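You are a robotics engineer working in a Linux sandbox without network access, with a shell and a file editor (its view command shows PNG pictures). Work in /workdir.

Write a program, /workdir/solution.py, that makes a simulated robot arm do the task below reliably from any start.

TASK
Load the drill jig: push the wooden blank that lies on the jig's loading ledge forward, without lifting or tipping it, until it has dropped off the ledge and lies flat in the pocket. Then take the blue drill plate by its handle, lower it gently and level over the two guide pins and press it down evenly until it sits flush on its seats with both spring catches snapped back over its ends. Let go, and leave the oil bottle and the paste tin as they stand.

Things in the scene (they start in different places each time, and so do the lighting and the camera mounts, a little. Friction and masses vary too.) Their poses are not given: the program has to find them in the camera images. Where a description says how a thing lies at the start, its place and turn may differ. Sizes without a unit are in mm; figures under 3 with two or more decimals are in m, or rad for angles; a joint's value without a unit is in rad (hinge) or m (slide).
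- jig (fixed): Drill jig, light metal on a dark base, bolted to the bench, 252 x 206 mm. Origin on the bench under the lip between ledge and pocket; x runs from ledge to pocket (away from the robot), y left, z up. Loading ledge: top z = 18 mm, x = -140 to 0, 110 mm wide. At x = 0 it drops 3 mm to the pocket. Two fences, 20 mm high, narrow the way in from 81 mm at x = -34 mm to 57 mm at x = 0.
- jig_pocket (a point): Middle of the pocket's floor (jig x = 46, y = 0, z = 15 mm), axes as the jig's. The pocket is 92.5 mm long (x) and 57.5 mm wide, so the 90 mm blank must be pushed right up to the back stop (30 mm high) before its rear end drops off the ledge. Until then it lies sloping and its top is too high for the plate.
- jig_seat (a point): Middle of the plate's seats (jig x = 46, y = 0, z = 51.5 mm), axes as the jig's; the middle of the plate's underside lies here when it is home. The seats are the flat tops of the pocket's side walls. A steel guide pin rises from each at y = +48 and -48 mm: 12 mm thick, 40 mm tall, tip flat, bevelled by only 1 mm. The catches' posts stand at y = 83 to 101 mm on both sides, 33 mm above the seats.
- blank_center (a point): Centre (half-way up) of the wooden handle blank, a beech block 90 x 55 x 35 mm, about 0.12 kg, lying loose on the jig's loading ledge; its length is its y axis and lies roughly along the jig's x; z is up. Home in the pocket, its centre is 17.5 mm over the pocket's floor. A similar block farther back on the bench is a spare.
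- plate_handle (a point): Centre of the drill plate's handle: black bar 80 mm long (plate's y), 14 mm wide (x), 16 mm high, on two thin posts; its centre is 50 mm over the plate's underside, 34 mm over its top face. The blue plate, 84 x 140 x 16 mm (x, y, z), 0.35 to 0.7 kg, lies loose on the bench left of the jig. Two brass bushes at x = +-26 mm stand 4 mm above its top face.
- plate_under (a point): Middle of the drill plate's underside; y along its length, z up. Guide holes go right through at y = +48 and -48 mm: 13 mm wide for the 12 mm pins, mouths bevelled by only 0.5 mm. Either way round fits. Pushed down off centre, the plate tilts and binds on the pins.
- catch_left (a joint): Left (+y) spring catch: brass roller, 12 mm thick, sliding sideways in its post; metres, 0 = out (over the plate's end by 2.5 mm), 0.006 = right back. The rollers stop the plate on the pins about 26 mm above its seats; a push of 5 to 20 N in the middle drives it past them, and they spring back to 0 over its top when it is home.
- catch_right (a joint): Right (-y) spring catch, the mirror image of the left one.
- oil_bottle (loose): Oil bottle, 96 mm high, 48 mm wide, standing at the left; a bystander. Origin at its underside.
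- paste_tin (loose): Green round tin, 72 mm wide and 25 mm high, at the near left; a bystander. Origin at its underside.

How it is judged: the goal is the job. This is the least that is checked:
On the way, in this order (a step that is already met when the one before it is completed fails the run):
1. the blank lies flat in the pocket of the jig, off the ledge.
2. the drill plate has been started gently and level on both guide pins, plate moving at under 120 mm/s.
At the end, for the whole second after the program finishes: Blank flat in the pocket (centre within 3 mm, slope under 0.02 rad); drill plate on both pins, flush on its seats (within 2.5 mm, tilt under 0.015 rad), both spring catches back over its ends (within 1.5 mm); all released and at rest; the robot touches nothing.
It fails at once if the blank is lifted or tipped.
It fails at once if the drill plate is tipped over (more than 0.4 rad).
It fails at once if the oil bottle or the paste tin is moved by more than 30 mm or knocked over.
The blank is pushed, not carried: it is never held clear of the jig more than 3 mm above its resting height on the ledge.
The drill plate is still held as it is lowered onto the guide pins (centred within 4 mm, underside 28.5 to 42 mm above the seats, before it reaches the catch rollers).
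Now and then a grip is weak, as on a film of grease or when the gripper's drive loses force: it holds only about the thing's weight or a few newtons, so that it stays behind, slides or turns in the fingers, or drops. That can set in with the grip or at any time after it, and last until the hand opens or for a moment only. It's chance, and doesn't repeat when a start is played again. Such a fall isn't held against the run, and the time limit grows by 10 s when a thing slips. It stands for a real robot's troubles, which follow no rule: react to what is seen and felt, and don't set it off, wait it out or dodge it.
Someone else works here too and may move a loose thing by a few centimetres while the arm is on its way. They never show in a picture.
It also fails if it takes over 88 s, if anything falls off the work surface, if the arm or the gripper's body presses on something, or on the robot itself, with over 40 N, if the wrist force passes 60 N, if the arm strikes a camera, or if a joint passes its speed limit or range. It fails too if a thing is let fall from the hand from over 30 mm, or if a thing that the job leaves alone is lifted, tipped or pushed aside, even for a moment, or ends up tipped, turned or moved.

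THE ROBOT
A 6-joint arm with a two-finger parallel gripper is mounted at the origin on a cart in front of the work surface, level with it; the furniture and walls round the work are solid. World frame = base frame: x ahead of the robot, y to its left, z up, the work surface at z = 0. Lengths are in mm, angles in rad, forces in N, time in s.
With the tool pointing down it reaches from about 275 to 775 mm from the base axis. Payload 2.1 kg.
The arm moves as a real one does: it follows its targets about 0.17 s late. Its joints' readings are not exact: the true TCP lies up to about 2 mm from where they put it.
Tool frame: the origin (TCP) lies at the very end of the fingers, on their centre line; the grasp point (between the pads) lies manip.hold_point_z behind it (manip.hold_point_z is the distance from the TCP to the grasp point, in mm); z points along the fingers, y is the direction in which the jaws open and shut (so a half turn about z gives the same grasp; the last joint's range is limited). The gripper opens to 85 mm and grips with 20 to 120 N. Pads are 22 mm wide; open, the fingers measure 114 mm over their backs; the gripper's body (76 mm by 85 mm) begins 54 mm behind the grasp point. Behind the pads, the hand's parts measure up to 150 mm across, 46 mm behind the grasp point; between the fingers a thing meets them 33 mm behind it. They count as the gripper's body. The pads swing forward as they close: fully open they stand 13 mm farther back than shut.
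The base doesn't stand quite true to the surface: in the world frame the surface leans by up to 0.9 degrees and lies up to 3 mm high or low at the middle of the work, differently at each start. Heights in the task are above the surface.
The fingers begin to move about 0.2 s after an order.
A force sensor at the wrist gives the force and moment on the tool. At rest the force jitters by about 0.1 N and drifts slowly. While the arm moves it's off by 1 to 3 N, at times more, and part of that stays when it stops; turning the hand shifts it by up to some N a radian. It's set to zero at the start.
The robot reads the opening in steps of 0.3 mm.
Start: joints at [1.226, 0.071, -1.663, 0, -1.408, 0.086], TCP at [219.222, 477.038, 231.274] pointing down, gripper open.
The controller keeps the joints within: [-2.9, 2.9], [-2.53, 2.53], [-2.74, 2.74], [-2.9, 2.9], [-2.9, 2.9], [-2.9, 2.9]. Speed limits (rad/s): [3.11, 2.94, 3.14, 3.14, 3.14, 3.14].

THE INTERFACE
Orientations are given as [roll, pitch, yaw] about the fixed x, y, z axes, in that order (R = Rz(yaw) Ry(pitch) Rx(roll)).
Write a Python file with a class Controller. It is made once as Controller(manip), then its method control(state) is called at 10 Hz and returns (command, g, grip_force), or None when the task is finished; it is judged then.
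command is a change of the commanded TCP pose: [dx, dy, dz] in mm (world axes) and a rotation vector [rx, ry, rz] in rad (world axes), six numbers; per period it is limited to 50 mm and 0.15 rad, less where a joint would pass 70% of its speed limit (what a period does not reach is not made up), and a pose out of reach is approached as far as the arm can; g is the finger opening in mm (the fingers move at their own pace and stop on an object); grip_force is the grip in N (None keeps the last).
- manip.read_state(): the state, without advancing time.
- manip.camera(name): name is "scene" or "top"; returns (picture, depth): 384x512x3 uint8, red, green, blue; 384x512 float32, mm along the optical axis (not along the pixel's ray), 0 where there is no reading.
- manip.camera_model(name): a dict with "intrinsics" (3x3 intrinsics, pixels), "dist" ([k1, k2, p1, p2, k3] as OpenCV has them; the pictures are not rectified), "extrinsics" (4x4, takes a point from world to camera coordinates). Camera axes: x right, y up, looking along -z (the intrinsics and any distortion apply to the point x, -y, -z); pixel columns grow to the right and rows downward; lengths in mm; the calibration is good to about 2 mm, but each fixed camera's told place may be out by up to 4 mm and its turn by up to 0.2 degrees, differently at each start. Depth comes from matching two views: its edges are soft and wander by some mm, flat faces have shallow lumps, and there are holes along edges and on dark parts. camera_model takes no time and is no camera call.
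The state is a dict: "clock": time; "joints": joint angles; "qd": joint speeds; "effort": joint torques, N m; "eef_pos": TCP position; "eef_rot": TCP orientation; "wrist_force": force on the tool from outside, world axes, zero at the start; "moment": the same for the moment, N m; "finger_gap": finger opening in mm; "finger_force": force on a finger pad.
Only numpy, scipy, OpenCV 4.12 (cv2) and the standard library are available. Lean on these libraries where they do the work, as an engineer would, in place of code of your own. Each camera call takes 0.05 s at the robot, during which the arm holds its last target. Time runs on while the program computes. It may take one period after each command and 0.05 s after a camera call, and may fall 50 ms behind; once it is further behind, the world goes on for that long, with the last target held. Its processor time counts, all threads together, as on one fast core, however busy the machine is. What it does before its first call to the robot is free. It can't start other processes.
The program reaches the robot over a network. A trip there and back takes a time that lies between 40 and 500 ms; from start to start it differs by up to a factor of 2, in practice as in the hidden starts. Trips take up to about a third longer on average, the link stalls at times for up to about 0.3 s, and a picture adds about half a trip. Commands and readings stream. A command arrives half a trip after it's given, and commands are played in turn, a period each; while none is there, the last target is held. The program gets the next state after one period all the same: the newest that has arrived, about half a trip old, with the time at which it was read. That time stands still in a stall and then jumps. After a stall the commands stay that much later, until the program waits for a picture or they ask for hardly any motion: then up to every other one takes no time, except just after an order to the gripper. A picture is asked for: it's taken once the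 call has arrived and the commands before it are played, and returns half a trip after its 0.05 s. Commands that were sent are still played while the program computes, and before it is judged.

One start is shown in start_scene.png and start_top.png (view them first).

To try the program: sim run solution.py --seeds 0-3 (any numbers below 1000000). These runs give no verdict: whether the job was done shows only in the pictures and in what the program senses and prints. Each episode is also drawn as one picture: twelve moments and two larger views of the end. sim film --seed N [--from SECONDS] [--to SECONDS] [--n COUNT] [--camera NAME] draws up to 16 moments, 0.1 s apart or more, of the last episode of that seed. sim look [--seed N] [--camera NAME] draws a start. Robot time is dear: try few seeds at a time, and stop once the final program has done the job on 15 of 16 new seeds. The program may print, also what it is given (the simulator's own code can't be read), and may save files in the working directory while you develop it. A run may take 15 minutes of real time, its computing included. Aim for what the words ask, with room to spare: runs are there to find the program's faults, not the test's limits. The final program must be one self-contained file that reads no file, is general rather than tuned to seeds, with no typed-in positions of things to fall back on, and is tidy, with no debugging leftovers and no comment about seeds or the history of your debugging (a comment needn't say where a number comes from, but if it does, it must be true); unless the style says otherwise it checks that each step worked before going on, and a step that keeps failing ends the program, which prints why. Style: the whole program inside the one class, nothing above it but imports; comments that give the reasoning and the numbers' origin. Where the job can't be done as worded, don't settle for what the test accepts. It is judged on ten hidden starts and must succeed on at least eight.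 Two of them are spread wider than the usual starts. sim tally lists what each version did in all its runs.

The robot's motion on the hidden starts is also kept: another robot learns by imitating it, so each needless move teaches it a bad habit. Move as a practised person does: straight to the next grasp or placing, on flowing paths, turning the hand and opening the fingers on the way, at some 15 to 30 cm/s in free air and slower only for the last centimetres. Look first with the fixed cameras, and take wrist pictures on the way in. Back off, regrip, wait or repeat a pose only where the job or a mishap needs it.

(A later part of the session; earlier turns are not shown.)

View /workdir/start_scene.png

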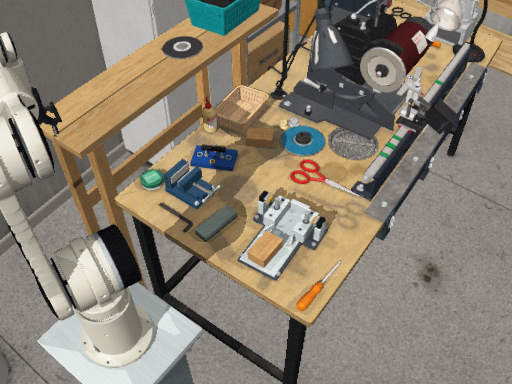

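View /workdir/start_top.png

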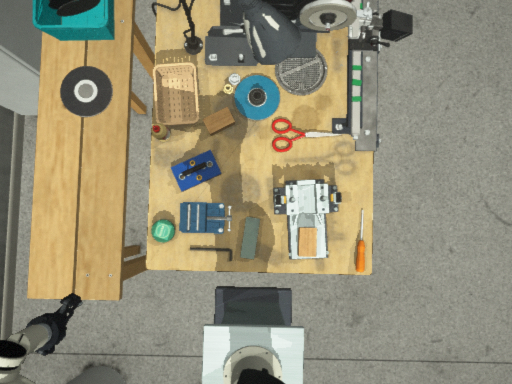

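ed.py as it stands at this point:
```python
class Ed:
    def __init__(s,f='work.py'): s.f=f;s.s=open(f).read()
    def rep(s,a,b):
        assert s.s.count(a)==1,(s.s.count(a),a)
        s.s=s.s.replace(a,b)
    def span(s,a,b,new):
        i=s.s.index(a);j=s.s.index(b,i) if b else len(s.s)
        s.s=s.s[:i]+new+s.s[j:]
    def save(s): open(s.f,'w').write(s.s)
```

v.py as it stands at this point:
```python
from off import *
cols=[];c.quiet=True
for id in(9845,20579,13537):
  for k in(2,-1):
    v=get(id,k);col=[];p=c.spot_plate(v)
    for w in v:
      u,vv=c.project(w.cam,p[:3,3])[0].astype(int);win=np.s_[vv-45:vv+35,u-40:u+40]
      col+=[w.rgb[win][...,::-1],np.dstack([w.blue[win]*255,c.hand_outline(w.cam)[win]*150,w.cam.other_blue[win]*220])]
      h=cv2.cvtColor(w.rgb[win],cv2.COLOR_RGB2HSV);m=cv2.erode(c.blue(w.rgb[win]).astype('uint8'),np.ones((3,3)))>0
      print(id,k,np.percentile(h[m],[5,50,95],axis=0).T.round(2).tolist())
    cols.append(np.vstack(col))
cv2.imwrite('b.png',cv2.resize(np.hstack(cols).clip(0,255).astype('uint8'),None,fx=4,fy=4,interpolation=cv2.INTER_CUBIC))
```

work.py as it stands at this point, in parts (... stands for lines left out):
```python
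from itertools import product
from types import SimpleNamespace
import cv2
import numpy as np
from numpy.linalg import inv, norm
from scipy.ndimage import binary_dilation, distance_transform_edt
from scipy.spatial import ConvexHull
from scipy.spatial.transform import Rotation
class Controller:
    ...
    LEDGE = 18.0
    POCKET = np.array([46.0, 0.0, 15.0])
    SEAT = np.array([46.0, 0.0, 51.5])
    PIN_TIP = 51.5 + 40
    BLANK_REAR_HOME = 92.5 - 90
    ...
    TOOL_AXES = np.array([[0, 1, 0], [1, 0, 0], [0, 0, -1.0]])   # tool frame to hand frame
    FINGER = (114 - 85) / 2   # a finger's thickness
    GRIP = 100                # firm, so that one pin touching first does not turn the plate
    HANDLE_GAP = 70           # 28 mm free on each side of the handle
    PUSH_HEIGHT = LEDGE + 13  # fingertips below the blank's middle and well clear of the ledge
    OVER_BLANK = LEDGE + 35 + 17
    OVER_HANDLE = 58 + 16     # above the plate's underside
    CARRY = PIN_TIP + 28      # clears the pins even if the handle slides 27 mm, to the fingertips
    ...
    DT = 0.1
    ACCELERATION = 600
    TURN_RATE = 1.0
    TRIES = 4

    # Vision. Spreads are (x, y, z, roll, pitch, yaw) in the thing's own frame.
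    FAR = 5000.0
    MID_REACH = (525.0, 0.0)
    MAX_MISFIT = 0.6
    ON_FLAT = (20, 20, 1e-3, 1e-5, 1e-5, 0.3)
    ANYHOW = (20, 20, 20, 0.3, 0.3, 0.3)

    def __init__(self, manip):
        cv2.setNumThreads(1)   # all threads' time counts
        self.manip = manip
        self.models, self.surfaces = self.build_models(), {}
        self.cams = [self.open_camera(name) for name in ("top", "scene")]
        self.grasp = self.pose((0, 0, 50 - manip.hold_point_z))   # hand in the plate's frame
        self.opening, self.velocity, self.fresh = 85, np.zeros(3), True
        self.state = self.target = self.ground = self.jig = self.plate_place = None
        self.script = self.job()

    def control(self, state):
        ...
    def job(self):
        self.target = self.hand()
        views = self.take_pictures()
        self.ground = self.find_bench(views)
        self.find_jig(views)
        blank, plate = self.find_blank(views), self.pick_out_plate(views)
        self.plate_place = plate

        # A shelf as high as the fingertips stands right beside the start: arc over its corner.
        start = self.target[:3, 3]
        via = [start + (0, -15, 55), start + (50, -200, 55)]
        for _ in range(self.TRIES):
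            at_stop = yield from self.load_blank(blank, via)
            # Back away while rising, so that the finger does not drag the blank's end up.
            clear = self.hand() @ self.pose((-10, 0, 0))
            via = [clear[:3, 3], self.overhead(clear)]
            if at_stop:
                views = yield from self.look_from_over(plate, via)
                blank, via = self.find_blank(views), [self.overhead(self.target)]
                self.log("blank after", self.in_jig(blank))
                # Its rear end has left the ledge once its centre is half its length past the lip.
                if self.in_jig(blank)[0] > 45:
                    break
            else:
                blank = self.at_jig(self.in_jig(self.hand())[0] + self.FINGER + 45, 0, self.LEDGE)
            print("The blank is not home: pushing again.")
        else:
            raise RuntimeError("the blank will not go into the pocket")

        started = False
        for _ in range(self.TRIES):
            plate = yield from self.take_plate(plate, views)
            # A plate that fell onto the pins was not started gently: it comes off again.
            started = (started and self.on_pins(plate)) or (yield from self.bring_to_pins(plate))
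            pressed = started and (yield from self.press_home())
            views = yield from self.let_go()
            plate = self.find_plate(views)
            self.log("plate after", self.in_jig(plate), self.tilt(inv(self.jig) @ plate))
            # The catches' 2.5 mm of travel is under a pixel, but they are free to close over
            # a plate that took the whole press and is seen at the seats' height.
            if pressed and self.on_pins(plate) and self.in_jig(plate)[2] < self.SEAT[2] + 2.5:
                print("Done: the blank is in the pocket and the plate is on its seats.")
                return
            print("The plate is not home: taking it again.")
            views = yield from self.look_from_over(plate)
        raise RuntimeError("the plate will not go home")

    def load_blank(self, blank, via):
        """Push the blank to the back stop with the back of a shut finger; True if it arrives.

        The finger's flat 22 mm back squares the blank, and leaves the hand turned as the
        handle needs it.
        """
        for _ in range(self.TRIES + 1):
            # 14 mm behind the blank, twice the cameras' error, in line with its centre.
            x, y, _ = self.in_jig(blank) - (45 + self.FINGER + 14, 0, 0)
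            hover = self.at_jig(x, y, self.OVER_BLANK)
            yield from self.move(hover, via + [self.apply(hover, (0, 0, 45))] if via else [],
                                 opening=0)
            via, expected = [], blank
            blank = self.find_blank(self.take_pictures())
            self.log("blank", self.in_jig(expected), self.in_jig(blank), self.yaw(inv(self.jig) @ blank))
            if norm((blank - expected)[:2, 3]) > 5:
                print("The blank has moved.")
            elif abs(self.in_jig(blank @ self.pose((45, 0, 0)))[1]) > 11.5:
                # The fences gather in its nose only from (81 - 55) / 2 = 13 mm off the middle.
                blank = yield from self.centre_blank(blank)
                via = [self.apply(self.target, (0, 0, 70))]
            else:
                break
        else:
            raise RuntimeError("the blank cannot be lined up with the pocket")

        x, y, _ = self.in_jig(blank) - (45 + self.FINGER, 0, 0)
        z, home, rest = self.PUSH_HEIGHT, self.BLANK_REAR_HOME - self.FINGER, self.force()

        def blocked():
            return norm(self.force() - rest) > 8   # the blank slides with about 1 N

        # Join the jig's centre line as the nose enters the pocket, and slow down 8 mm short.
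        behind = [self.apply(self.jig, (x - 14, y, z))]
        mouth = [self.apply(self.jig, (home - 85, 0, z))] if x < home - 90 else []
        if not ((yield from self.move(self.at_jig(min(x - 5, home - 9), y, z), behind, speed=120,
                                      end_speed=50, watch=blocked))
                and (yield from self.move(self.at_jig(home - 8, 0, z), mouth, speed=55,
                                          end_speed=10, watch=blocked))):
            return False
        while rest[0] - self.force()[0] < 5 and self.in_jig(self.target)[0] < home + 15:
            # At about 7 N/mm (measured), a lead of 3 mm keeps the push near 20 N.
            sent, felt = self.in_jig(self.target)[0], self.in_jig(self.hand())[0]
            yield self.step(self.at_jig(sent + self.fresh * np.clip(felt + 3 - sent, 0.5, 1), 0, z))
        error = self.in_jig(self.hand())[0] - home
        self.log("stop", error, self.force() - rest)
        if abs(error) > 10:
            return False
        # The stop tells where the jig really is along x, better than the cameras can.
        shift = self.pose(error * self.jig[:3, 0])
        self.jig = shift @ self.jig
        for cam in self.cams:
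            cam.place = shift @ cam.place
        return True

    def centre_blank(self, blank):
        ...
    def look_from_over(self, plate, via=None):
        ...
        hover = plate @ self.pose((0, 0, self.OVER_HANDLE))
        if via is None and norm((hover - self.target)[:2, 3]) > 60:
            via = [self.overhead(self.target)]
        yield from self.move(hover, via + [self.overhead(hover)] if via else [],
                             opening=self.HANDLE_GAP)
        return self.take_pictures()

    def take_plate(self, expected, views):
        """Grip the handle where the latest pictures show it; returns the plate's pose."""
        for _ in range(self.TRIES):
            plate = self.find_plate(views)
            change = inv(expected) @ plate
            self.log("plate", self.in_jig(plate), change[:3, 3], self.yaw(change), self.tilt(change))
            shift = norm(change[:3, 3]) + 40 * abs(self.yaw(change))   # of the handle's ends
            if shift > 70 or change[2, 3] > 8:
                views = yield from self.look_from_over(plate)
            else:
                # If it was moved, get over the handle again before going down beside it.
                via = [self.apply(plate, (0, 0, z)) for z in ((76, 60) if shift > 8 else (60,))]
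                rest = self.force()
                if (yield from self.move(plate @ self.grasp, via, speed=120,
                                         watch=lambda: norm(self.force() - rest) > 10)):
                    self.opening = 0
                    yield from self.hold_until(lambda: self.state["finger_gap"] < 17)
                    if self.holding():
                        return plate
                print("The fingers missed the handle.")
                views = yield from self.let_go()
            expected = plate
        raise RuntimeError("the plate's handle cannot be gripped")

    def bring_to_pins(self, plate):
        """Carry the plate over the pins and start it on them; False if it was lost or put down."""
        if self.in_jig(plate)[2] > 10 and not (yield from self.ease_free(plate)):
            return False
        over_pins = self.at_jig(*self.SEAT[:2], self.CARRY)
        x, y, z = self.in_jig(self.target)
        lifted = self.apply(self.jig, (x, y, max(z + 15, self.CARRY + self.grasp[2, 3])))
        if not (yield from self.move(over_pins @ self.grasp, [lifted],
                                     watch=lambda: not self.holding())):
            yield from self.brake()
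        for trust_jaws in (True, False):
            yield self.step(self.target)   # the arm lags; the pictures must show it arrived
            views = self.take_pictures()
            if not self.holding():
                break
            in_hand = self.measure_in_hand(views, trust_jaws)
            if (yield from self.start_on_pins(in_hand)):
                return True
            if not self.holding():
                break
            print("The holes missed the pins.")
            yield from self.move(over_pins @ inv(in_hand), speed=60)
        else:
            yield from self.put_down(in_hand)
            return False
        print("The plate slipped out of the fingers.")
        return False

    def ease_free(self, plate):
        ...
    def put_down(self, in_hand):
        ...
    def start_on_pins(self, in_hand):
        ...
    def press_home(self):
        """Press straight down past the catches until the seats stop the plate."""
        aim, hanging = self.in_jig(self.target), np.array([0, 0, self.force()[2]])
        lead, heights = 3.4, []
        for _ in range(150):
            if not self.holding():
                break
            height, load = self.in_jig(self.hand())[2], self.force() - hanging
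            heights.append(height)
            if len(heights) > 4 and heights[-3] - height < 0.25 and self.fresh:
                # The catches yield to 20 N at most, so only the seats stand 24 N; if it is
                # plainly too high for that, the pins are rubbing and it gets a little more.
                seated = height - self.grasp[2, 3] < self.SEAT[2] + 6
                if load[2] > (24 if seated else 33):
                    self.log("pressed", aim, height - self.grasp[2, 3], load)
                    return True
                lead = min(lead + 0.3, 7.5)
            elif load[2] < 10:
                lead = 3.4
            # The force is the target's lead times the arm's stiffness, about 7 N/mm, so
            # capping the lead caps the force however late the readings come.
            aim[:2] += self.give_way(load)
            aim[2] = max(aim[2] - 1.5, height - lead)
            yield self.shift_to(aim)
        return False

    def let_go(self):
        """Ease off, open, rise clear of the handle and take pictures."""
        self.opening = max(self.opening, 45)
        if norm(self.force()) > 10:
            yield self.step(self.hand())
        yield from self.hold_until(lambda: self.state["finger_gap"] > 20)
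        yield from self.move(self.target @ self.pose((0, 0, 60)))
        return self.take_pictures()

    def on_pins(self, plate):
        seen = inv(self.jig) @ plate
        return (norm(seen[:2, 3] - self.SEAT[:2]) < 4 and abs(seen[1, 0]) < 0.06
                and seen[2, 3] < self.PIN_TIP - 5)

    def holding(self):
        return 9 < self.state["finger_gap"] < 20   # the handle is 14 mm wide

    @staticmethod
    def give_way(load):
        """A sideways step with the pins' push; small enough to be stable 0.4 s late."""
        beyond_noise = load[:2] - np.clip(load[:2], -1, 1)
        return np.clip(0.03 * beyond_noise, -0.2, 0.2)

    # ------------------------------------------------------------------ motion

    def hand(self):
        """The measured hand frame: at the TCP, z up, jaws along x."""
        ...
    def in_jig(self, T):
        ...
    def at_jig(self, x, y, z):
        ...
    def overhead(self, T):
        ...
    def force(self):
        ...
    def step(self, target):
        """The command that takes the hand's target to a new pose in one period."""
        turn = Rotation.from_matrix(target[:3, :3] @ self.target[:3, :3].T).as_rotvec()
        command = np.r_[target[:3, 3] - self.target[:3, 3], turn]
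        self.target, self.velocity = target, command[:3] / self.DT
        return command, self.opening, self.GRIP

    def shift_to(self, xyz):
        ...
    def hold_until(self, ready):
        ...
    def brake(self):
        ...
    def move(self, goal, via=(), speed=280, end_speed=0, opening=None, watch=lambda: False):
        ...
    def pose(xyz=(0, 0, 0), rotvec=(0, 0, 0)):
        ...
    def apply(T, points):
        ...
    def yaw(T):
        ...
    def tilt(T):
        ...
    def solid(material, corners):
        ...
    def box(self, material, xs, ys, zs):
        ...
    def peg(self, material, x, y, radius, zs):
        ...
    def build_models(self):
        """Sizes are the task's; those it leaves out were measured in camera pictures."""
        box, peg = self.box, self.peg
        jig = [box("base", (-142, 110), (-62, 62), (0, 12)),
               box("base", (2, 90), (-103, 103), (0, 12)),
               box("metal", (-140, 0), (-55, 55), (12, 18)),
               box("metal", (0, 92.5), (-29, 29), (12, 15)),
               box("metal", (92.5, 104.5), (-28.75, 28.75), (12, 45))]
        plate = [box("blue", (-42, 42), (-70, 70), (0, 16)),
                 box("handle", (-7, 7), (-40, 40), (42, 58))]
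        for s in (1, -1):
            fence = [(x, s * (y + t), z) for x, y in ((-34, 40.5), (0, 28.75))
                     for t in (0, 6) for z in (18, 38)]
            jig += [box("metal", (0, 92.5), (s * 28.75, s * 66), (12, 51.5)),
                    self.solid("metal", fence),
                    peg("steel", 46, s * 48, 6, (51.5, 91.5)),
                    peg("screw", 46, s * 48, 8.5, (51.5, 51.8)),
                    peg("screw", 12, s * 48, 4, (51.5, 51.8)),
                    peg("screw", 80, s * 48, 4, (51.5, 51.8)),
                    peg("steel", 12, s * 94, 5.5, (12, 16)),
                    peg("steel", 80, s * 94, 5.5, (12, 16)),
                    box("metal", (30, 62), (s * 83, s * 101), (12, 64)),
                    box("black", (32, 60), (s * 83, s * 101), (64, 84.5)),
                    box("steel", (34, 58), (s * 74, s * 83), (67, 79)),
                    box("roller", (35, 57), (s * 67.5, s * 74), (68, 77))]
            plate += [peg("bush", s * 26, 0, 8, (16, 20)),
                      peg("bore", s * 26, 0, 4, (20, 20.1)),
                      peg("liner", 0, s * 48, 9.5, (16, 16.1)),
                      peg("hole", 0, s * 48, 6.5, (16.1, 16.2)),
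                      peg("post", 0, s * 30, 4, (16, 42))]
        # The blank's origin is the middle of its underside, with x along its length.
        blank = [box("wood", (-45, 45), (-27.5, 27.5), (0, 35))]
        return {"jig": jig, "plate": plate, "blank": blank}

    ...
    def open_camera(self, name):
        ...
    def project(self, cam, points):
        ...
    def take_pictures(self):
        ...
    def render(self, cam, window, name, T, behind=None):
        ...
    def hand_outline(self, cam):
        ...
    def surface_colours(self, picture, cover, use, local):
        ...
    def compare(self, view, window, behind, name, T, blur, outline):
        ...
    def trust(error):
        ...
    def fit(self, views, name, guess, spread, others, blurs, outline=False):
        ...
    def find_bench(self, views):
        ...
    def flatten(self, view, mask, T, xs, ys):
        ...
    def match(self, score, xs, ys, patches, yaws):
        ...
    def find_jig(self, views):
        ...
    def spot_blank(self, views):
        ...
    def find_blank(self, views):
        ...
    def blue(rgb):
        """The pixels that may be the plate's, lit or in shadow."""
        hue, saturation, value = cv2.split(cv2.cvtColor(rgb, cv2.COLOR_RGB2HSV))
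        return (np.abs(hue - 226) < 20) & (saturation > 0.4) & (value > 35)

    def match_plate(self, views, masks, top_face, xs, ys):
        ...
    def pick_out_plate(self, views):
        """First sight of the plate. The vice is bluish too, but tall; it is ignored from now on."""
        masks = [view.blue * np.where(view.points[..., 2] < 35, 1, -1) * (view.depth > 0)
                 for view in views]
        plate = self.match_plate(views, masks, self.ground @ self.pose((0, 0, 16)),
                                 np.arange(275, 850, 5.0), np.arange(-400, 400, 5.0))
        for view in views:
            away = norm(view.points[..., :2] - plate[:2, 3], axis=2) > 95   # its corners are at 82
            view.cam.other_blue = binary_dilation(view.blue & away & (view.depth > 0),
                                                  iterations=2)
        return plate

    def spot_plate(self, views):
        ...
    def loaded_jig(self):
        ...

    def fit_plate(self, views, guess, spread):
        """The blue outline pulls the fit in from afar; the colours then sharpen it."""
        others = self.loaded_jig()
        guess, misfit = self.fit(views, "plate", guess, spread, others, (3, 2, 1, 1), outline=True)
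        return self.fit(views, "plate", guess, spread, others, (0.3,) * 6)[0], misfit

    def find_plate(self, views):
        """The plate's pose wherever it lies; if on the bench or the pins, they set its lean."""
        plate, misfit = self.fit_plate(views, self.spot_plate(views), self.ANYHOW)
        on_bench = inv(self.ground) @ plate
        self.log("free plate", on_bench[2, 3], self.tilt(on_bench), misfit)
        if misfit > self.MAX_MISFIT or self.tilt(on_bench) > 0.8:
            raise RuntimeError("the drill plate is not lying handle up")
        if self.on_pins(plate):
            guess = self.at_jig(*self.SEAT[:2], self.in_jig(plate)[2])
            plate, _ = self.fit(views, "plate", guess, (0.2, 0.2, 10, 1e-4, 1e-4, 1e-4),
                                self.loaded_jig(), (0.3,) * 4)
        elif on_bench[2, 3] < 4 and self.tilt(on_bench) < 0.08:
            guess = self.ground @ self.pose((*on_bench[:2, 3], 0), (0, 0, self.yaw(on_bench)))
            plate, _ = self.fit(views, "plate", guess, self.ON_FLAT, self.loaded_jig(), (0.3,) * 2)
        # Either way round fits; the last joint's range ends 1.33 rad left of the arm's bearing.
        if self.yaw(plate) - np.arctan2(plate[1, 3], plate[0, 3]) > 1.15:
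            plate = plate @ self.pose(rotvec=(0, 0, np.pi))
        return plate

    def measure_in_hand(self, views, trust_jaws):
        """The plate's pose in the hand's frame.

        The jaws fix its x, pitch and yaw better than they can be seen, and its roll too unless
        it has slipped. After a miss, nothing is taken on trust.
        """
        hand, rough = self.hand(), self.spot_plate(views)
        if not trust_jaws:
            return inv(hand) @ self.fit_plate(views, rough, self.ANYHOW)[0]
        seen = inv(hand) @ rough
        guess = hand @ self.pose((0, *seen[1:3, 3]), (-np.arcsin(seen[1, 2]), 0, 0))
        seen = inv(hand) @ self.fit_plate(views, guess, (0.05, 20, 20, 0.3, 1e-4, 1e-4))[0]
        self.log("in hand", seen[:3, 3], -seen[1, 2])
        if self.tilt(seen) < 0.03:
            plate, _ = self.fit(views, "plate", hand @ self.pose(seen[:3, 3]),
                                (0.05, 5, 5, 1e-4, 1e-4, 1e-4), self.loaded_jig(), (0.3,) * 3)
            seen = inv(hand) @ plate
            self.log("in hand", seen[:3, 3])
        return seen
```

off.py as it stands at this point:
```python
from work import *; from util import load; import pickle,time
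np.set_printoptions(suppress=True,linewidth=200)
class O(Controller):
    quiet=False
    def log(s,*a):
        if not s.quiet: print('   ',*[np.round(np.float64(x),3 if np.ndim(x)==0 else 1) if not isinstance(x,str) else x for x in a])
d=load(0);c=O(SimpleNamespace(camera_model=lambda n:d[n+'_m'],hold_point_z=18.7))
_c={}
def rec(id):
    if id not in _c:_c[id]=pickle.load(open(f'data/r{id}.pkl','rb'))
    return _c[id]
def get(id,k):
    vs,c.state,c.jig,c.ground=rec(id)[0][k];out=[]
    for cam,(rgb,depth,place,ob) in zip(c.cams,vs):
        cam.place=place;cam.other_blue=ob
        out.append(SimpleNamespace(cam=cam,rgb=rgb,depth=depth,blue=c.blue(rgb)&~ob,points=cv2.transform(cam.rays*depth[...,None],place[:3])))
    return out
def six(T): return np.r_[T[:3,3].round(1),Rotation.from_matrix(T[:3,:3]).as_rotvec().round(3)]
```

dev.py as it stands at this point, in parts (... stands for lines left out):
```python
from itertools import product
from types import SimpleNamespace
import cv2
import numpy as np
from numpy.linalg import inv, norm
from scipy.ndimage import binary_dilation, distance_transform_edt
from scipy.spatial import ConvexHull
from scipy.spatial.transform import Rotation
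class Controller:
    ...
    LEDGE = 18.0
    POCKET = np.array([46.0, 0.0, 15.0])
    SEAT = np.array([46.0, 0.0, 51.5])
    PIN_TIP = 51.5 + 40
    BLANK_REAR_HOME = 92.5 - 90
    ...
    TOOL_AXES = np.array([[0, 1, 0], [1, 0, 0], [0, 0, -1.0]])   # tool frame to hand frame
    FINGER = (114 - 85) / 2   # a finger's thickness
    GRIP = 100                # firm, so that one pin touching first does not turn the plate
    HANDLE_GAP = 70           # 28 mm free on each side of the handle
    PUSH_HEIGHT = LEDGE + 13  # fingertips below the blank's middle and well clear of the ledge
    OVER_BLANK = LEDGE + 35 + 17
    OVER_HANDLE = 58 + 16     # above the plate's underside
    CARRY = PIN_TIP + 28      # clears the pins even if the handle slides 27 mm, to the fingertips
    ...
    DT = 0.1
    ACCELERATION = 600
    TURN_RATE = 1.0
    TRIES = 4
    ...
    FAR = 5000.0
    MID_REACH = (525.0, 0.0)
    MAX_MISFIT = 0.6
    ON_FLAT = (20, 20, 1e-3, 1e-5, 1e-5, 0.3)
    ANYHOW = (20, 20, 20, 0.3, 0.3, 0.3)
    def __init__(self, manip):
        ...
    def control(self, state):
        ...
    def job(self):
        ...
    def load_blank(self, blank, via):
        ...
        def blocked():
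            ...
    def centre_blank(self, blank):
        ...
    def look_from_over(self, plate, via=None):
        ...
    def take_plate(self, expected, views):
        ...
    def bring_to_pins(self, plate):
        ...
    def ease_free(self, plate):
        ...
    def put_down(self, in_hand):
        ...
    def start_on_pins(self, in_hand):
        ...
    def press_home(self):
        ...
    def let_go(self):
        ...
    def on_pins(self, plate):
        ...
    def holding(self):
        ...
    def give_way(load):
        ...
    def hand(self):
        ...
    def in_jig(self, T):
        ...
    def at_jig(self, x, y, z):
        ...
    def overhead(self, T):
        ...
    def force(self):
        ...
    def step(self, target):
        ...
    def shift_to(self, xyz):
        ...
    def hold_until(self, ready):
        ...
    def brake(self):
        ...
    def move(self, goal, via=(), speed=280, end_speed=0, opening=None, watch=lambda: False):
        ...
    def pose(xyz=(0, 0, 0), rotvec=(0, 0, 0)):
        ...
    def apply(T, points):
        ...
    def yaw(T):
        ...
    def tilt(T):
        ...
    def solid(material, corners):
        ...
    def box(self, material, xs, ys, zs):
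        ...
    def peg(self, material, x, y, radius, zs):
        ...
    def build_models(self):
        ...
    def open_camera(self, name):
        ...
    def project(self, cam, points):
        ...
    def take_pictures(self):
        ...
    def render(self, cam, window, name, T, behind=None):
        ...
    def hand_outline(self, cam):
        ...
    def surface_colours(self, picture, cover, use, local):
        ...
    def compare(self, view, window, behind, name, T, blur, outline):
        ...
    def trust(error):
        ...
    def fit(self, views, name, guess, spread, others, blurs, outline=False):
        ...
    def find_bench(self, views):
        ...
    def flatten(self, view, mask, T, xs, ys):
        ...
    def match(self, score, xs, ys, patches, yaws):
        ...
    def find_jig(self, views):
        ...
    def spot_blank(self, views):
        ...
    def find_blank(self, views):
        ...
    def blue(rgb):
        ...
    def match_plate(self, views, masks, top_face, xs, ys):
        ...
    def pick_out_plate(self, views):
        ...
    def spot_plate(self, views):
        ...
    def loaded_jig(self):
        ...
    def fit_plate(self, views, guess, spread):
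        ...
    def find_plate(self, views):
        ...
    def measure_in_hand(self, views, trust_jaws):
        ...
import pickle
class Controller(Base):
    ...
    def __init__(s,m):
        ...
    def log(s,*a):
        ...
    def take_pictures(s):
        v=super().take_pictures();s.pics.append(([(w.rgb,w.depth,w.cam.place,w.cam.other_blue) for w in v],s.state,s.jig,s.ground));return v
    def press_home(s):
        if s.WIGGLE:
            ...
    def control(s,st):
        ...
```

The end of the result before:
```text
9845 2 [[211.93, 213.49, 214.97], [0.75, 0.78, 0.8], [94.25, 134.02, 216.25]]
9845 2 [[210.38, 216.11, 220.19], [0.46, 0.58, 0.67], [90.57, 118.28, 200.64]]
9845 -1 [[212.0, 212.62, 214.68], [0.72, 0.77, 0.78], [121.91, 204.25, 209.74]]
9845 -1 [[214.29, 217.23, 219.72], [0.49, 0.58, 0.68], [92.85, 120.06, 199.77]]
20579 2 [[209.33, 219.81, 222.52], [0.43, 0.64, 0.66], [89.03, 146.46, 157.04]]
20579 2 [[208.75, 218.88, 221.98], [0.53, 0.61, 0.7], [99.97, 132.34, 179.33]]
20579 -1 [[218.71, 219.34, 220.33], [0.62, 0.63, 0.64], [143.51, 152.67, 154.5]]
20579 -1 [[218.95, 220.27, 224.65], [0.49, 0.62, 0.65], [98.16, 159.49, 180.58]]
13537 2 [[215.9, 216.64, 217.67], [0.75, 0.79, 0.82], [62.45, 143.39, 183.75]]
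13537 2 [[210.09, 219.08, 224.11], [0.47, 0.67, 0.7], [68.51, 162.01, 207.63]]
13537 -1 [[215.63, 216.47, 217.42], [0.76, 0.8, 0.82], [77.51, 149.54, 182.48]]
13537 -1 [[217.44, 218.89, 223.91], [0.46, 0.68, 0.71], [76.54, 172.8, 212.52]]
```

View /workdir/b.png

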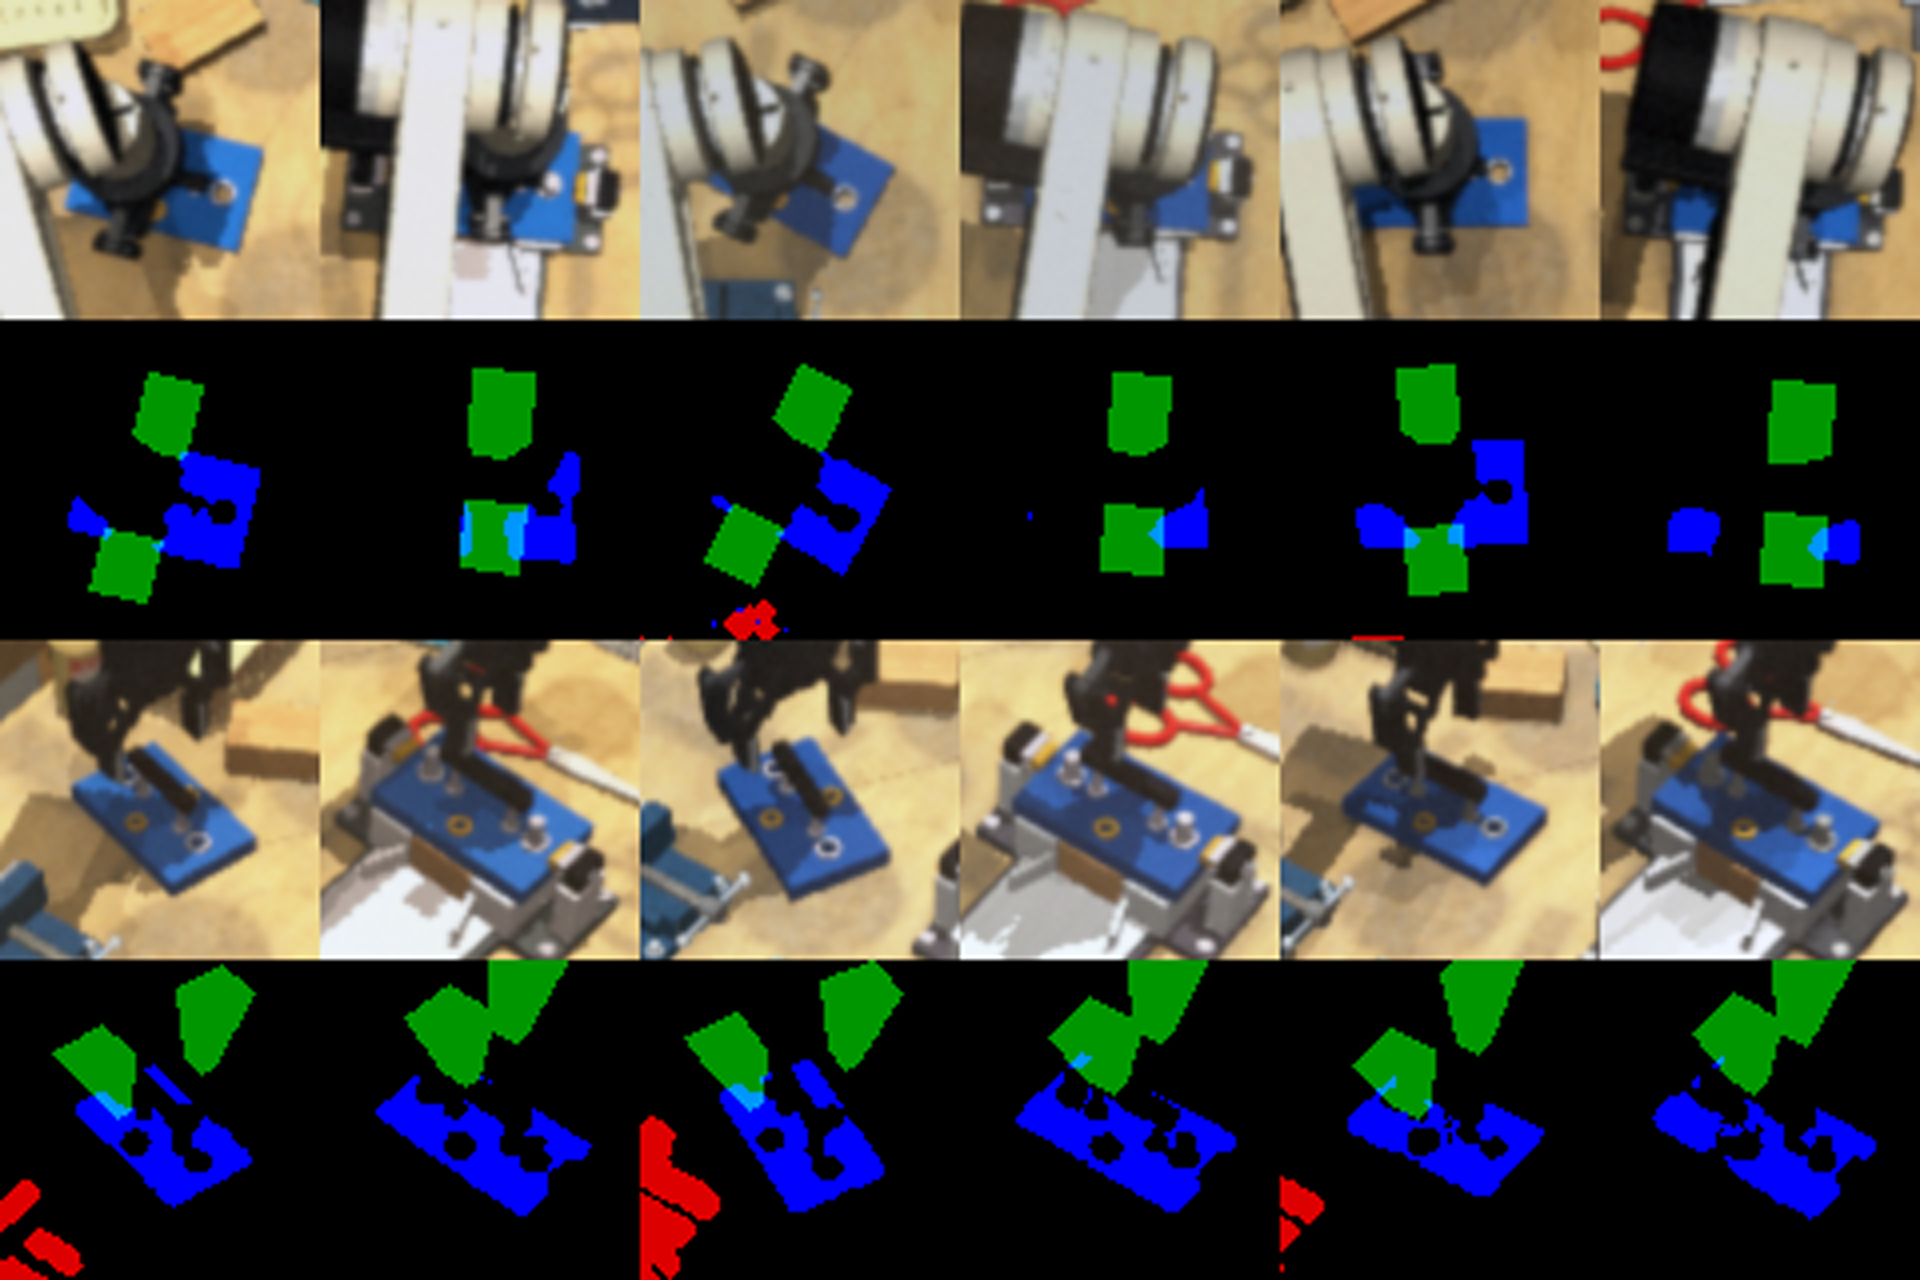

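```bash
cd /workdir; python3 - <<'E'
from ed import *
e=Ed()
e.rep("(np.abs(hue - 226) < 20) & (saturation > 0.4) & (value > 35)","(np.abs(hue - 222) < 30) & (saturation * value > 0.14 * value + 8)")
e.rep("""        masks = [view.blue * np.where(view.points[..., 2] < 35, 1, -1) * (view.depth > 0)
                 for view in views]
""","""        masks = [view.blue * np.where(view.points[..., 2] < 35, 1, -1) * (view.depth > 0)
                 * (cv2.cvtColor(view.rgb, cv2.COLOR_RGB2HSV)[..., 0] > 203) for view in views]
""")
e.rep('''"""First sight of the plate. The vice is bluish too, but tall; it is ignored from now on."""''','''"""First sight of the plate, after which the other bluish things are ignored.

        The vice is taller than the plate, and the grinding disc is greener.
        """''')
e.save()
e=Ed('off.py')
e.rep("    vs,c.state","""    if k!=1 and (id,'ob') not in _c:
        v=get(id,1)
        for w in v: w.blue=c.blue(w.rgb)
        q=c.quiet;c.quiet=True;c.pick_out_plate(v);c.quiet=q;_c[id,'ob']={w.cam.name:w.cam.other_blue for w in v}
    vs,c.state""")
e.rep("        cam.place=place;","        ob=_c[id,'ob'][cam.name] if k!=1 else ob\n        cam.place=place;")
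e.save()
E
cat > v.py <<'E'
from off import *
c.quiet=True
ids=(4601,18126,9845,9178,20579,13537)
D=dict(br=8,bo=4,lr=9.5,hr=6.5,py=30,pr=4,lz=16.1,ch=0.01)
def model(br,bo,lr,hr,py,pr,lz,ch):
    p=[c.box("blue",(-42,42),(-70,70),(0,16)),c.solid("handle",[(s*x,y,50+t*z) for s in(1,-1) for t in(1,-1) for y in(-40,40) for x,z in((7,8-ch),(7-ch,8))])]
    for s in(1,-1): p+=[c.peg("bush",s*26,0,br,(16,20)),c.peg("bore",s*26,0,bo,(20,20.1)),c.peg("liner",0,s*48,lr,(16,lz)),c.peg("hole",0,s*48,hr,(lz,lz+.1)),c.peg("post",0,s*py,pr,(16,42))]
    c.models['plate']=p
P={}
for id in ids:
    v=get(id,1);P[id]=c.fit_plate(v,c.pick_out_plate(v),c.ON_FLAT)[0]
def cost(D):
    model(**D);return np.mean([c.fit(get(id,1),'plate',P[id],c.ON_FLAT,[],(.3,))[1] for id in ids])
for k,vals in dict(py=(26,28,29,30,31,32),pr=(3,4,4.5,5,6),br=(7,8,8.5,9,10),bo=(3,4,5),lr=(8,8.5,9,9.5,10),lz=(16.1,17),ch=(.01,2,4)).items():
    r=[cost({**D,k:x}) for x in vals];D[k]=vals[int(np.argmin(r))];print(k,vals,np.round(r,4))
model(**D);print(D)
for id in ids:
  for k in(2,3,-1):
    v=get(id,k);p=c.spot_plate(v);R=inv(c.hand() if k==3 else c.jig)
    T,m=c.fit(v,'plate',p,c.ANYHOW,c.loaded_jig(),(3,3,2,2,1,1),True)
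    U,m2=c.fit(v,'plate',T,c.ANYHOW,c.loaded_jig(),(.3,)*10);print(id,k,(R@p)[:3,3].round(),six(R@T),round(m,2),six(R@U),round(m2,2))
E
python3 v.py
```

```text
py (26, 28, 29, 30, 31, 32) [0.068  0.0678 0.0679 0.0679 0.0678 0.0679]
pr (3, 4, 4.5, 5, 6) [0.0681 0.0678 0.0678 0.0676 0.0674]
br (7, 8, 8.5, 9, 10) [0.0739 0.0674 0.0657 0.0658 0.0704]
bo (3, 4, 5) [0.0661 0.0657 0.0655]
lr (8, 8.5, 9, 9.5, 10) [0.0694 0.0678 0.0664 0.0655 0.0648]
lz (16.1, 17) [0.0648 0.0646]
ch (0.01, 2, 4) [0.0646 0.0647 0.0638]
{'br': 8.5, 'bo': 5, 'lr': 10, 'hr': 6.5, 'py': 31, 'pr': 6, 'lz': 17, 'ch': 4}
4601 2 [ 93. 221.  -2.] [ 93.8   222.6     0.4    -0.033  -0.019  -0.263] 0.22 [ 93.6   222.8    -0.2    -0.006   0.003  -0.245] 0.08
4601 3 [-11.  -2. -34.] [ -2.9    -2.1   -28.5    -0.018   0.01    0.022] 0.25 [  1.9    -0.2   -33.9    -0.008  -0.011   0.012] 0.12
4601 -1 [41. -3. 49.] [42.7   -1.7   56.7    0.018  0.032  0.031] 0.25 [45.6   -0.3   52.3    0.013  0.003  0.022] 0.15
18126 2 [ 70. 225.   1.] [ 84.    231.9     0.8    -0.02    0.012   0.4  ] 0.21 [ 84.1   231.3    -0.5     0.002  -0.004   0.407] 0.11
18126 3 [-15.  -3. -33.] [ -0.      2.4   -34.5    -0.014   0.039   0.022] 0.24 [  2.9     3.1   -36.5    -0.009  -0.004  -0.001] 0.11
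18126 -1 [40. -4. 56.] [43.9   -0.1   55.4    0.028  0.032  0.02 ] 0.24 [45.     0.4   52.9    0.029  0.008  0.028] 0.16
9845 2 [ 35. 319.   2.] [ 40.4   323.5    -0.4    -0.059   0.044  -0.171] 0.21 [ 40.6   324.3    -1.2     0.006   0.013  -0.147] 0.1
9845 3 [ -3.  -5. -34.] [  9.     -1.    -34.4    -0.02   -0.053  -0.067] 0.21 [  8.9     0.6   -34.9     0.049  -0.12   -0.019] 0.1
9845 -1 [43. -4. 54.] [45.8   -1.2   52.6   -0.064  0.053 -0.021] 0.19 [45.2   -0.6   52.9    0.008  0.002  0.023] 0.11
9178 2 [ 56. 259.   3.] [ 62.5   265.4    -2.     -0.038   0.061  -0.14 ] 0.19 [ 61.9   265.2    -2.3    -0.006   0.026  -0.121] 0.09
9178 3 [ -9.  -5. -31.] [  0.7     1.    -33.8    -0.048   0.046  -0.006] 0.17 [  2.9     2.    -36.9    -0.019   0.011   0.001] 0.11
9178 -1 [40. -2. 54.] [44.8   -0.2   53.2   -0.009  0.052  0.006] 0.16 [45.7    0.    51.2    0.017  0.016  0.021] 0.13
20579 2 [ 45. 240.  11.] [ 57.5   251.2    -0.9    -0.06    0.03   -0.459] 0.18 [ 57.6   251.9    -1.8     0.      0.01   -0.443] 0.08
20579 3 [-14.  -7. -22.] [  0.6    -1.1   -31.6    -0.047   0.041  -0.005] 0.15 [  1.9    -0.6   -33.7    -0.011  -0.003   0.01 ] 0.1
20579 -1 [36. -7. 64.] [46.    -0.3   53.9   -0.032  0.037 -0.019] 0.19 [46.    -0.4   52.7    0.025  0.005  0.023] 0.13
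13537 2 [ 55. 276.   1.] [ 64.    280.4     0.5    -0.074   0.062   0.046] 0.16 [ 64.3   280.6    -0.5     0.001   0.009   0.087] 0.09
13537 3 [ -9.  -2. -32.] [  0.2    -0.6   -31.     -0.073   0.016  -0.028] 0.19 [  1.2     0.6   -33.4    -0.014   0.002   0.002] 0.12
13537 -1 [40. -3. 52.] [46.2   -0.1   51.9   -0.041  0.049 -0.02 ] 0.2 [46.4   -0.2   51.1    0.005  0.009  0.007] 0.14
```

```bash
cd /workdir; python3 - <<'E'
from ed import *
e=Ed()
e.rep('''box("handle", (-7, 7), (-40, 40), (42, 58))]''','''self.solid("handle", [(s * x, y, 50 + t * z) for x, z in ((7, 4), (3, 8))
                                       for s, t, y in product((1, -1), (1, -1), (40, -40))])]''')
e.span('            plate += [peg("bush"',"        # The blank's origin",'''            plate += [peg("bush", s * 26, 0, 8.7, (16, 20)),
                      peg("bore", s * 26, 0, 4.5, (20, 20.1)),
                      peg("liner", 0, s * 48, 10, (16, 16.5)),
                      peg("hole", 0, s * 48, 6.5, (16.5, 16.6)),
                      peg("post", 0, s * 30, 5.5, (16, 42))]
''')
e.span("        started = False\n","    def load_blank",'''        started = False
        for attempt in range(self.TRIES):
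            plate = yield from self.take_plate(plate, views, untouched=attempt == 0)
            # A plate that fell onto the pins was not started gently: it comes off again.
            started = (started and self.on_pins(plate)) or (yield from self.bring_to_pins(plate))
            pressed = started and (yield from self.press_home())
            views = yield from self.let_go()
            plate = self.find_plate(views, on_pins=started)
            self.log("plate after", self.in_jig(plate), self.tilt(inv(self.jig) @ plate))
            # The catches' 2.5 mm of travel is under a pixel, but they are free to close over
            # a plate that took the whole press and is seen at the seats' height.
            if pressed and self.on_pins(plate) and self.in_jig(plate)[2] < self.SEAT[2] + 2.5:
                print("Done: the blank is in the pocket and the plate is on its seats.")
                return
            print("The plate is not home: taking it again.")
            if not self.on_pins(plate):
                views = yield from self.look_from_over(plate)
        raise RuntimeError("the plate will not go home")

''')
e.span("    def take_plate","    def bring_to_pins",'''    def take_plate(self, plate, views, untouched):
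        """Grip the handle where the latest pictures show it; returns the plate's pose."""
        for _ in range(self.TRIES):
            plate = (self.find_plate_on_bench(views, plate) if untouched
                     else self.find_plate(views, self.on_pins(plate)))
            change = inv(self.target) @ plate @ self.pose((0, 0, self.OVER_HANDLE))
            self.log("plate", self.in_jig(plate), change[:3, 3], self.yaw(change), self.tilt(change))
            shift = norm(change[:2, 3]) + 40 * abs(self.yaw(change))   # of the handle's ends
            if shift > 70 or change[2, 3] > 8:
                views = yield from self.look_from_over(plate)
            elif (yield from self.close_on_handle(plate, moved=shift > 8)):
                return plate
            else:
                print("The fingers missed the handle.")
                views, untouched = (yield from self.let_go()), False
        raise RuntimeError("the plate's handle cannot be gripped")

    def close_on_handle(self, plate, moved):
        # If it was moved, get over the handle again before going down beside it.
        via = [self.apply(plate, (0, 0, z)) for z in ((76, 60) if moved else (60,))]
        rest, fallen = self.force(), self.fallen(plate)

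        def bumped():
            return norm(self.force() - rest) > 8

        # A fallen plate's pose is less sure and it may not be free to slide to the jaws'
        # middle: go the last 20 mm slowly, close softly and let the hand give way instead.
        self.opening, self.grip = self.HANDLE_GAP, 20 if fallen else self.GRIP
        near = plate @ self.pose((0, 0, 20 * fallen)) @ self.grasp
        if not (yield from self.move(near, via, speed=120, watch=bumped)):
            return False
        if fallen and not (yield from self.move(plate @ self.grasp, speed=14, watch=bumped)):
            return False
        self.opening = 0
        yield from self.hold_until(lambda: self.state["finger_gap"] < 17
                                   or self.state["finger_force"] > 10)
        if fallen:
            for _ in range(8):
                yield self.shift_to(self.in_jig(self.target) + (*self.give_way(self.force()), 0))
            self.grip = self.GRIP
        return self.holding()

''')
e.rep("if self.in_jig(plate)[2] > 10 and not","if self.fallen(plate) and not")
e.rep("return command, self.opening, self.GRIP","return command, self.opening, self.grip")
e.rep("        self.opening, self.velocity, self.fresh = 85, np.zeros(3), True\n","        self.opening, self.grip = 85, self.GRIP\n        self.velocity, self.fresh = np.zeros(3), True\n")
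e.rep("lead, heights = 3.4, []","lead, heights = 4.2, []");e.rep("lead = 3.4","lead = 4.2");e.rep("aim[2] - 1.5, height","aim[2] - 1.6, height")
e.span("    def let_go","    def holding",'''    def let_go(self):
        """Ease off, open, rise clear of the handle and take pictures."""
        # Fingers that slid down the handle stand between the bushes, 35 mm apart.
        slid = self.holding() and 0 < self.in_jig(self.hand())[2] - self.SEAT[2] < 23
        self.opening = max(self.opening, 19 if slid else 45)
        if norm(self.force()) > 10:
            yield self.step(self.hand())
        yield from self.hold_until(lambda: self.state["finger_gap"] > 17)
        yield from self.move(self.target @ self.pose((0, 0, 60)), opening=max(self.opening, 45))
        return self.take_pictures()

    def on_pins(self, plate):
        seen = inv(self.jig) @ plate
        return (norm(seen[:2, 3] - self.SEAT[:2]) < 7 and abs(seen[1, 0]) < 0.08
                and seen[2, 3] < self.PIN_TIP - 7 and self.tilt(seen) < 0.15)

    def fallen(self, plate):
        """Whether the plate lies on something other than the bare bench."""
        on_bench = inv(self.ground) @ plate
        return on_bench[2, 3] > 4 or self.tilt(on_bench) > 0.07

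''')
e.span("    def find_plate(","    def measure_in_hand",'''    def handy_way_round(self, plate):
        """Either way round fits; the last joint's range ends 1.33 rad left of the arm's bearing."""
        if self.yaw(plate) - np.arctan2(plate[1, 3], plate[0, 3]) > 1.15:
            return plate @ self.pose(rotvec=(0, 0, np.pi))
        return plate

    def find_plate_on_bench(self, views, expected):
        x, y, _ = (inv(self.ground) @ expected)[:3, 3]
        grid = np.arange(-180, 181, 4.0)
        rough = self.match_plate(views, [view.blue for view in views],
                                 self.ground @ self.pose((x, y, 16)), grid, grid)
        plate, misfit = self.fit_plate(views, rough, self.ON_FLAT)
        self.log("bench plate", misfit)
        return self.handy_way_round(plate) if misfit < self.GOOD_FIT else self.find_plate(views)

    def find_plate(self, views, on_pins=False):
        """The plate's pose wherever it lies; if that is on the pins, only its height is open."""
        def fit_on_pins(height):
            return self.fit_plate(views, self.at_jig(*self.SEAT[:2], height),
                                  (0.1, 0.1, 20, 1e-4, 1e-4, 1e-4))

        if on_pins:
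            plate, misfit = fit_on_pins(self.SEAT[2] + 10)
            self.log("pinned plate", misfit)
            if misfit < self.GOOD_FIT:
                return plate
        plate, misfit = self.fit_plate(views, self.spot_plate(views), self.ANYHOW)
        on_bench = inv(self.ground) @ plate
        self.log("free plate", self.in_jig(plate), self.tilt(on_bench), misfit)
        if misfit > self.MAX_MISFIT or self.tilt(on_bench) > 0.8:
            raise RuntimeError("the drill plate is not lying handle up")
        if self.on_pins(plate):
            return fit_on_pins(self.in_jig(plate)[2])[0]
        if not self.fallen(plate):
            flat = self.ground @ self.pose((*on_bench[:2, 3], 0), (0, 0, self.yaw(on_bench)))
            plate, _ = self.fit(views, "plate", flat, self.ON_FLAT, self.loaded_jig(), (0.3,) * 3)
        return self.handy_way_round(plate)

''')
e.rep("others, (3, 2, 1, 1), outline=True)","others, (3, 3, 2, 1, 1),\n                                 outline=True)")
e.rep("    MAX_MISFIT = 0.6\n","    GOOD_FIT, MAX_MISFIT = 0.4, 0.6   # a true fit leaves 0.1 to 0.3 unexplained\n")
e.rep("if self.tilt(seen) < 0.03:","if self.tilt(seen) < 0.04:")
e.save()
e=Ed('devtail.txt')
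e.rep("s.ground));return v","s.ground))\n        if len(s.pics)>3: pickle.dump((s.pics,s.extra),open('/workdir/data/r%d.pkl'%s.id,'wb'))\n        return v")
e.rep("a[1]>.55","a[1]>(.3 if 'plate' in a[0] else .55)")
e.save()
E
cat work.py devtail.txt > dev.py; sim run dev.py --seeds 3,4,8,9,10,11
```

```text
seed 3: ran (24.52 s, 1.46 s of it while the program computed)
  peaks (forces smoothed over 0.04 s; joint_speed as a share of its limit): {'wrist_N': 32.38, 'joint_speed': 0.3}; upsets: ['plate was moved 25 mm at 10.0 s']
  printed:
    id 9826
    0.4 jig [ 554.8 -182.2   -1.4] 0.028 0.099
    0.4 jig [ 554.2 -180.1   -1.4] 0.026 0.101
    4.6 blank [-89.5  -0.6  18. ] [-90.2  -0.3  18. ] -0.073
    9.0 stop -0.397 [-6.3  1.1  3.3]
    11.5 blank after [46.7  0.5 15. ]
    11.5 bench plate 0.208
    11.5 plate [114.5 326.2   0. ] [-9.3 23.1 -0. ] -0.029 0.0
    15.7 in hand [  0.   -0.4 -31.8] -0.027
    15.7 in hand [  0.   -0.5 -31.3]
    18.1 on pins [45.9  0.  85.1] 0.0
    21.6 pressed [45.   0.7 78.6] 51.502 [-10.7   4.6  30.4]
    23.0 pinned plate 0.203
    23.0 plate after [46.  -0.1 51.7] 0.0
    Done: the blank is in the pocket and the plate is on its seats.
seed 4: ran (30.18 s, 2.0 s of it while the program computed)
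  peaks (forces smoothed over 0.04 s; joint_speed as a share of its limit): {'wrist_N': 29.02, 'joint_speed': 0.26}
  printed:
    id 9845
    0.3 jig [ 592.4 -152.7    0.3] -0.128 0.108
    0.3 jig [ 595.6 -151.8    0.2] -0.125 0.097
    4.5 blank [-86.   -1.4  18. ] [-86.5  -1.3  18. ] -0.072
    9.2 stop 3.694 [-7.9  1.3  5.2]
    11.6 blank after [47.   0.6 15. ]
    11.6 bench plate 0.225
    11.6 plate [ 40.2 323.6   0. ] [ 2.3  3.9 -0. ] 0.009 0.0
    The plate slipped out of the fingers.
    15.8 free plate [ 39.  322.7   0.2] 0.02 0.195
    15.8 plate after [ 39.1 322.5   0. ] 0.0
    The plate is not home: taking it again.
    17.5 free plate [ 39.7 323.5  -1.2] 0.011 0.198
    17.5 plate [ 39.2 323.1   0. ] [ 0.   0.7 -0. ] 0.003 0.0
    21.3 in hand [  0.1  -0.7 -31.3] -0.017
    21.3 in hand [  0.1  -0.9 -31. ]
    23.8 on pins [46.   0.  85.1] 0.0
    27.2 pressed [45.5  1.3 79.3] 52.139 [-9.   2.  24.8]
    28.6 pinned plate 0.223
    28.6 plate after [46.1 -0.2 52.8] 0.0
    Done: the blank is in the pocket and the plate is on its seats.
seed 8: ran (27.09 s, 1.49 s of it while the program computed)
  peaks (forces smoothed over 0.04 s; joint_speed as a share of its limit): {'wrist_N': 32.42, 'joint_speed': 0.31}; upsets: ['plate was moved 16 mm at 10.6 s']
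  printed:
    id 7727
    0.4 jig [ 534.5 -163.3    2. ] 0.088 0.109
    0.4 jig [ 540.4 -163.5    2. ] 0.086 0.11
    4.8 blank [-83.6  -1.1  18. ] [-84.4  -0.9  18. ] -0.029
    9.0 stop -1.189 [-9.2  1.1  6.9]
    11.7 blank after [46.6  0.7 15. ]
    11.7 bench plate 0.29
    11.7 plate [173.  306.1   0. ] [18.   8.6 -0. ] -0.043 0.0
    15.9 in hand [  0.    0.8 -33.8] -0.02
    15.9 in hand [  0.    0.6 -33.3]
    18.8 on pins [46.   0.  85.3] 0.0
    24.0 pressed [45.3  0.6 80.2] 53.36 [-7.8  2.8 26.7]
    25.4 pinned plate 0.582
    25.4 free plate [46.4  3.  27.6] 0.162 4.344
    Stopped: the drill plate is not lying handle up
seed 9: ran (23.76 s, 1.4 s of it while the program computed)
  peaks (forces smoothed over 0.04 s; joint_speed as a share of its limit): {'wrist_N': 35.54, 'joint_speed': 0.3}; upsets: ['plate was moved 22 mm at 9.8 s']
  printed:
    id 11141
    0.5 jig [ 553.9 -123.1    1.5] 0.084 0.13
    0.5 jig [ 548.5 -120.8    1.5] 0.082 0.106
    4.5 blank [-85.    5.5  18. ] [-85.1   5.9  18. ] 0.1
    8.6 stop -2.53 [-8.9  1.2  6.4]
    10.9 blank after [46.9 -0.2 15. ]
    10.9 bench plate 0.196
    10.9 plate [113.1 202.5   0. ] [-22.5   3.9   0. ] -0.014 0.0
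    14.6 in hand [  0.1   0.8 -31.1] -0.012
    14.6 in hand [  0.1   0.7 -31.1]
    17.2 on pins [46.   0.  85.5] 0.0
    20.8 pressed [45.4 -0.5 79.6] 52.455 [-9.5  3.5 27.4]
    22.2 pinned plate 0.195
    22.2 plate after [46.2 -0.3 52.5] 0.0
    Done: the blank is in the pocket and the plate is on its seats.
seed 10: stopped at 23.82 s: the arm or the gripper's body pressed on something with over 40 N (arm wrist1 on pine_rack_c0) (23.82 s, 0.72 s of it while the program computed)
  peaks (forces smoothed over 0.04 s; joint_speed as a share of its limit): {'wrist_N': 40.14, 'joint_speed': 0.29}
  printed:
    id 3996
    0.3 jig [ 513.4 -119.8    0.8] -0.104 0.116
    0.3 jig [ 517.1 -118.3    0.8] -0.109 0.101
    4.1 blank [-86.   -3.9  18. ] [-86.5  -3.8  18. ] 0.087
    8.4 stop -1.698 [-5.6  0.6  4.5]
    11.0 blank after [47.1 -0.7 15. ]
    11.0 bench plate 0.22
    11.0 plate [118.7 320.3   0. ] [-0.1  1.9 -0. ] 0.05 0.0
    14.9 plate score 0.248
    14.9 in hand [   0.   -24.4 -117.9] 0.849
    17.4 on pins [46.  -0.  95.5] 0.0
seed 11: ran (24.49 s, 1.68 s of it while the program computed)
  peaks (forces smoothed over 0.04 s; joint_speed as a share of its limit): {'wrist_N': 29.69, 'joint_speed': 0.31}
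  printed:
    id 1959
    0.3 jig [ 563.4 -159.4    0.2] -0.141 0.189
    0.3 jig [ 561.6 -161.     0.2] -0.14 0.194
    4.4 blank [-88.7   5.5  18. ] [-89.1   6.1  18. ] -0.096
    9.6 stop 6.424 [-5.7  1.3  3.2]
    11.7 blank after [46.6  0.3 15. ]
    11.7 bench plate 0.204
    11.7 plate [ 27.2 231.3   0. ] [ 6.7  5.2 -0. ] -0.021 0.0
    15.4 in hand [  0.   -0.6 -31.2] -0.026
    15.4 in hand [  0.   -0.5 -31.1]
    18.0 on pins [46.  -0.  85.5] 0.0
    21.5 pressed [45.3  0.4 79.4] 52.313 [-9.8  1.9 27.9]
    22.9 pinned plate 0.257
    22.9 plate after [46.1 -0.1 52. ] 0.0
    Done: the blank is in the pocket and the plate is on its seats.
seed 3 drawn, picture: /workdir/pics/film_22_3.png
seed 4 drawn, picture: /workdir/pics/film_22_4.png
seed 8 drawn, picture: /workdir/pics/film_22_8.png
seed 9 drawn, picture: /workdir/pics/film_22_9.png
seed 10 drawn, picture: /workdir/pics/film_22_10.png
seed 11 drawn, picture: /workdir/pics/film_22_11.png
6 run
```

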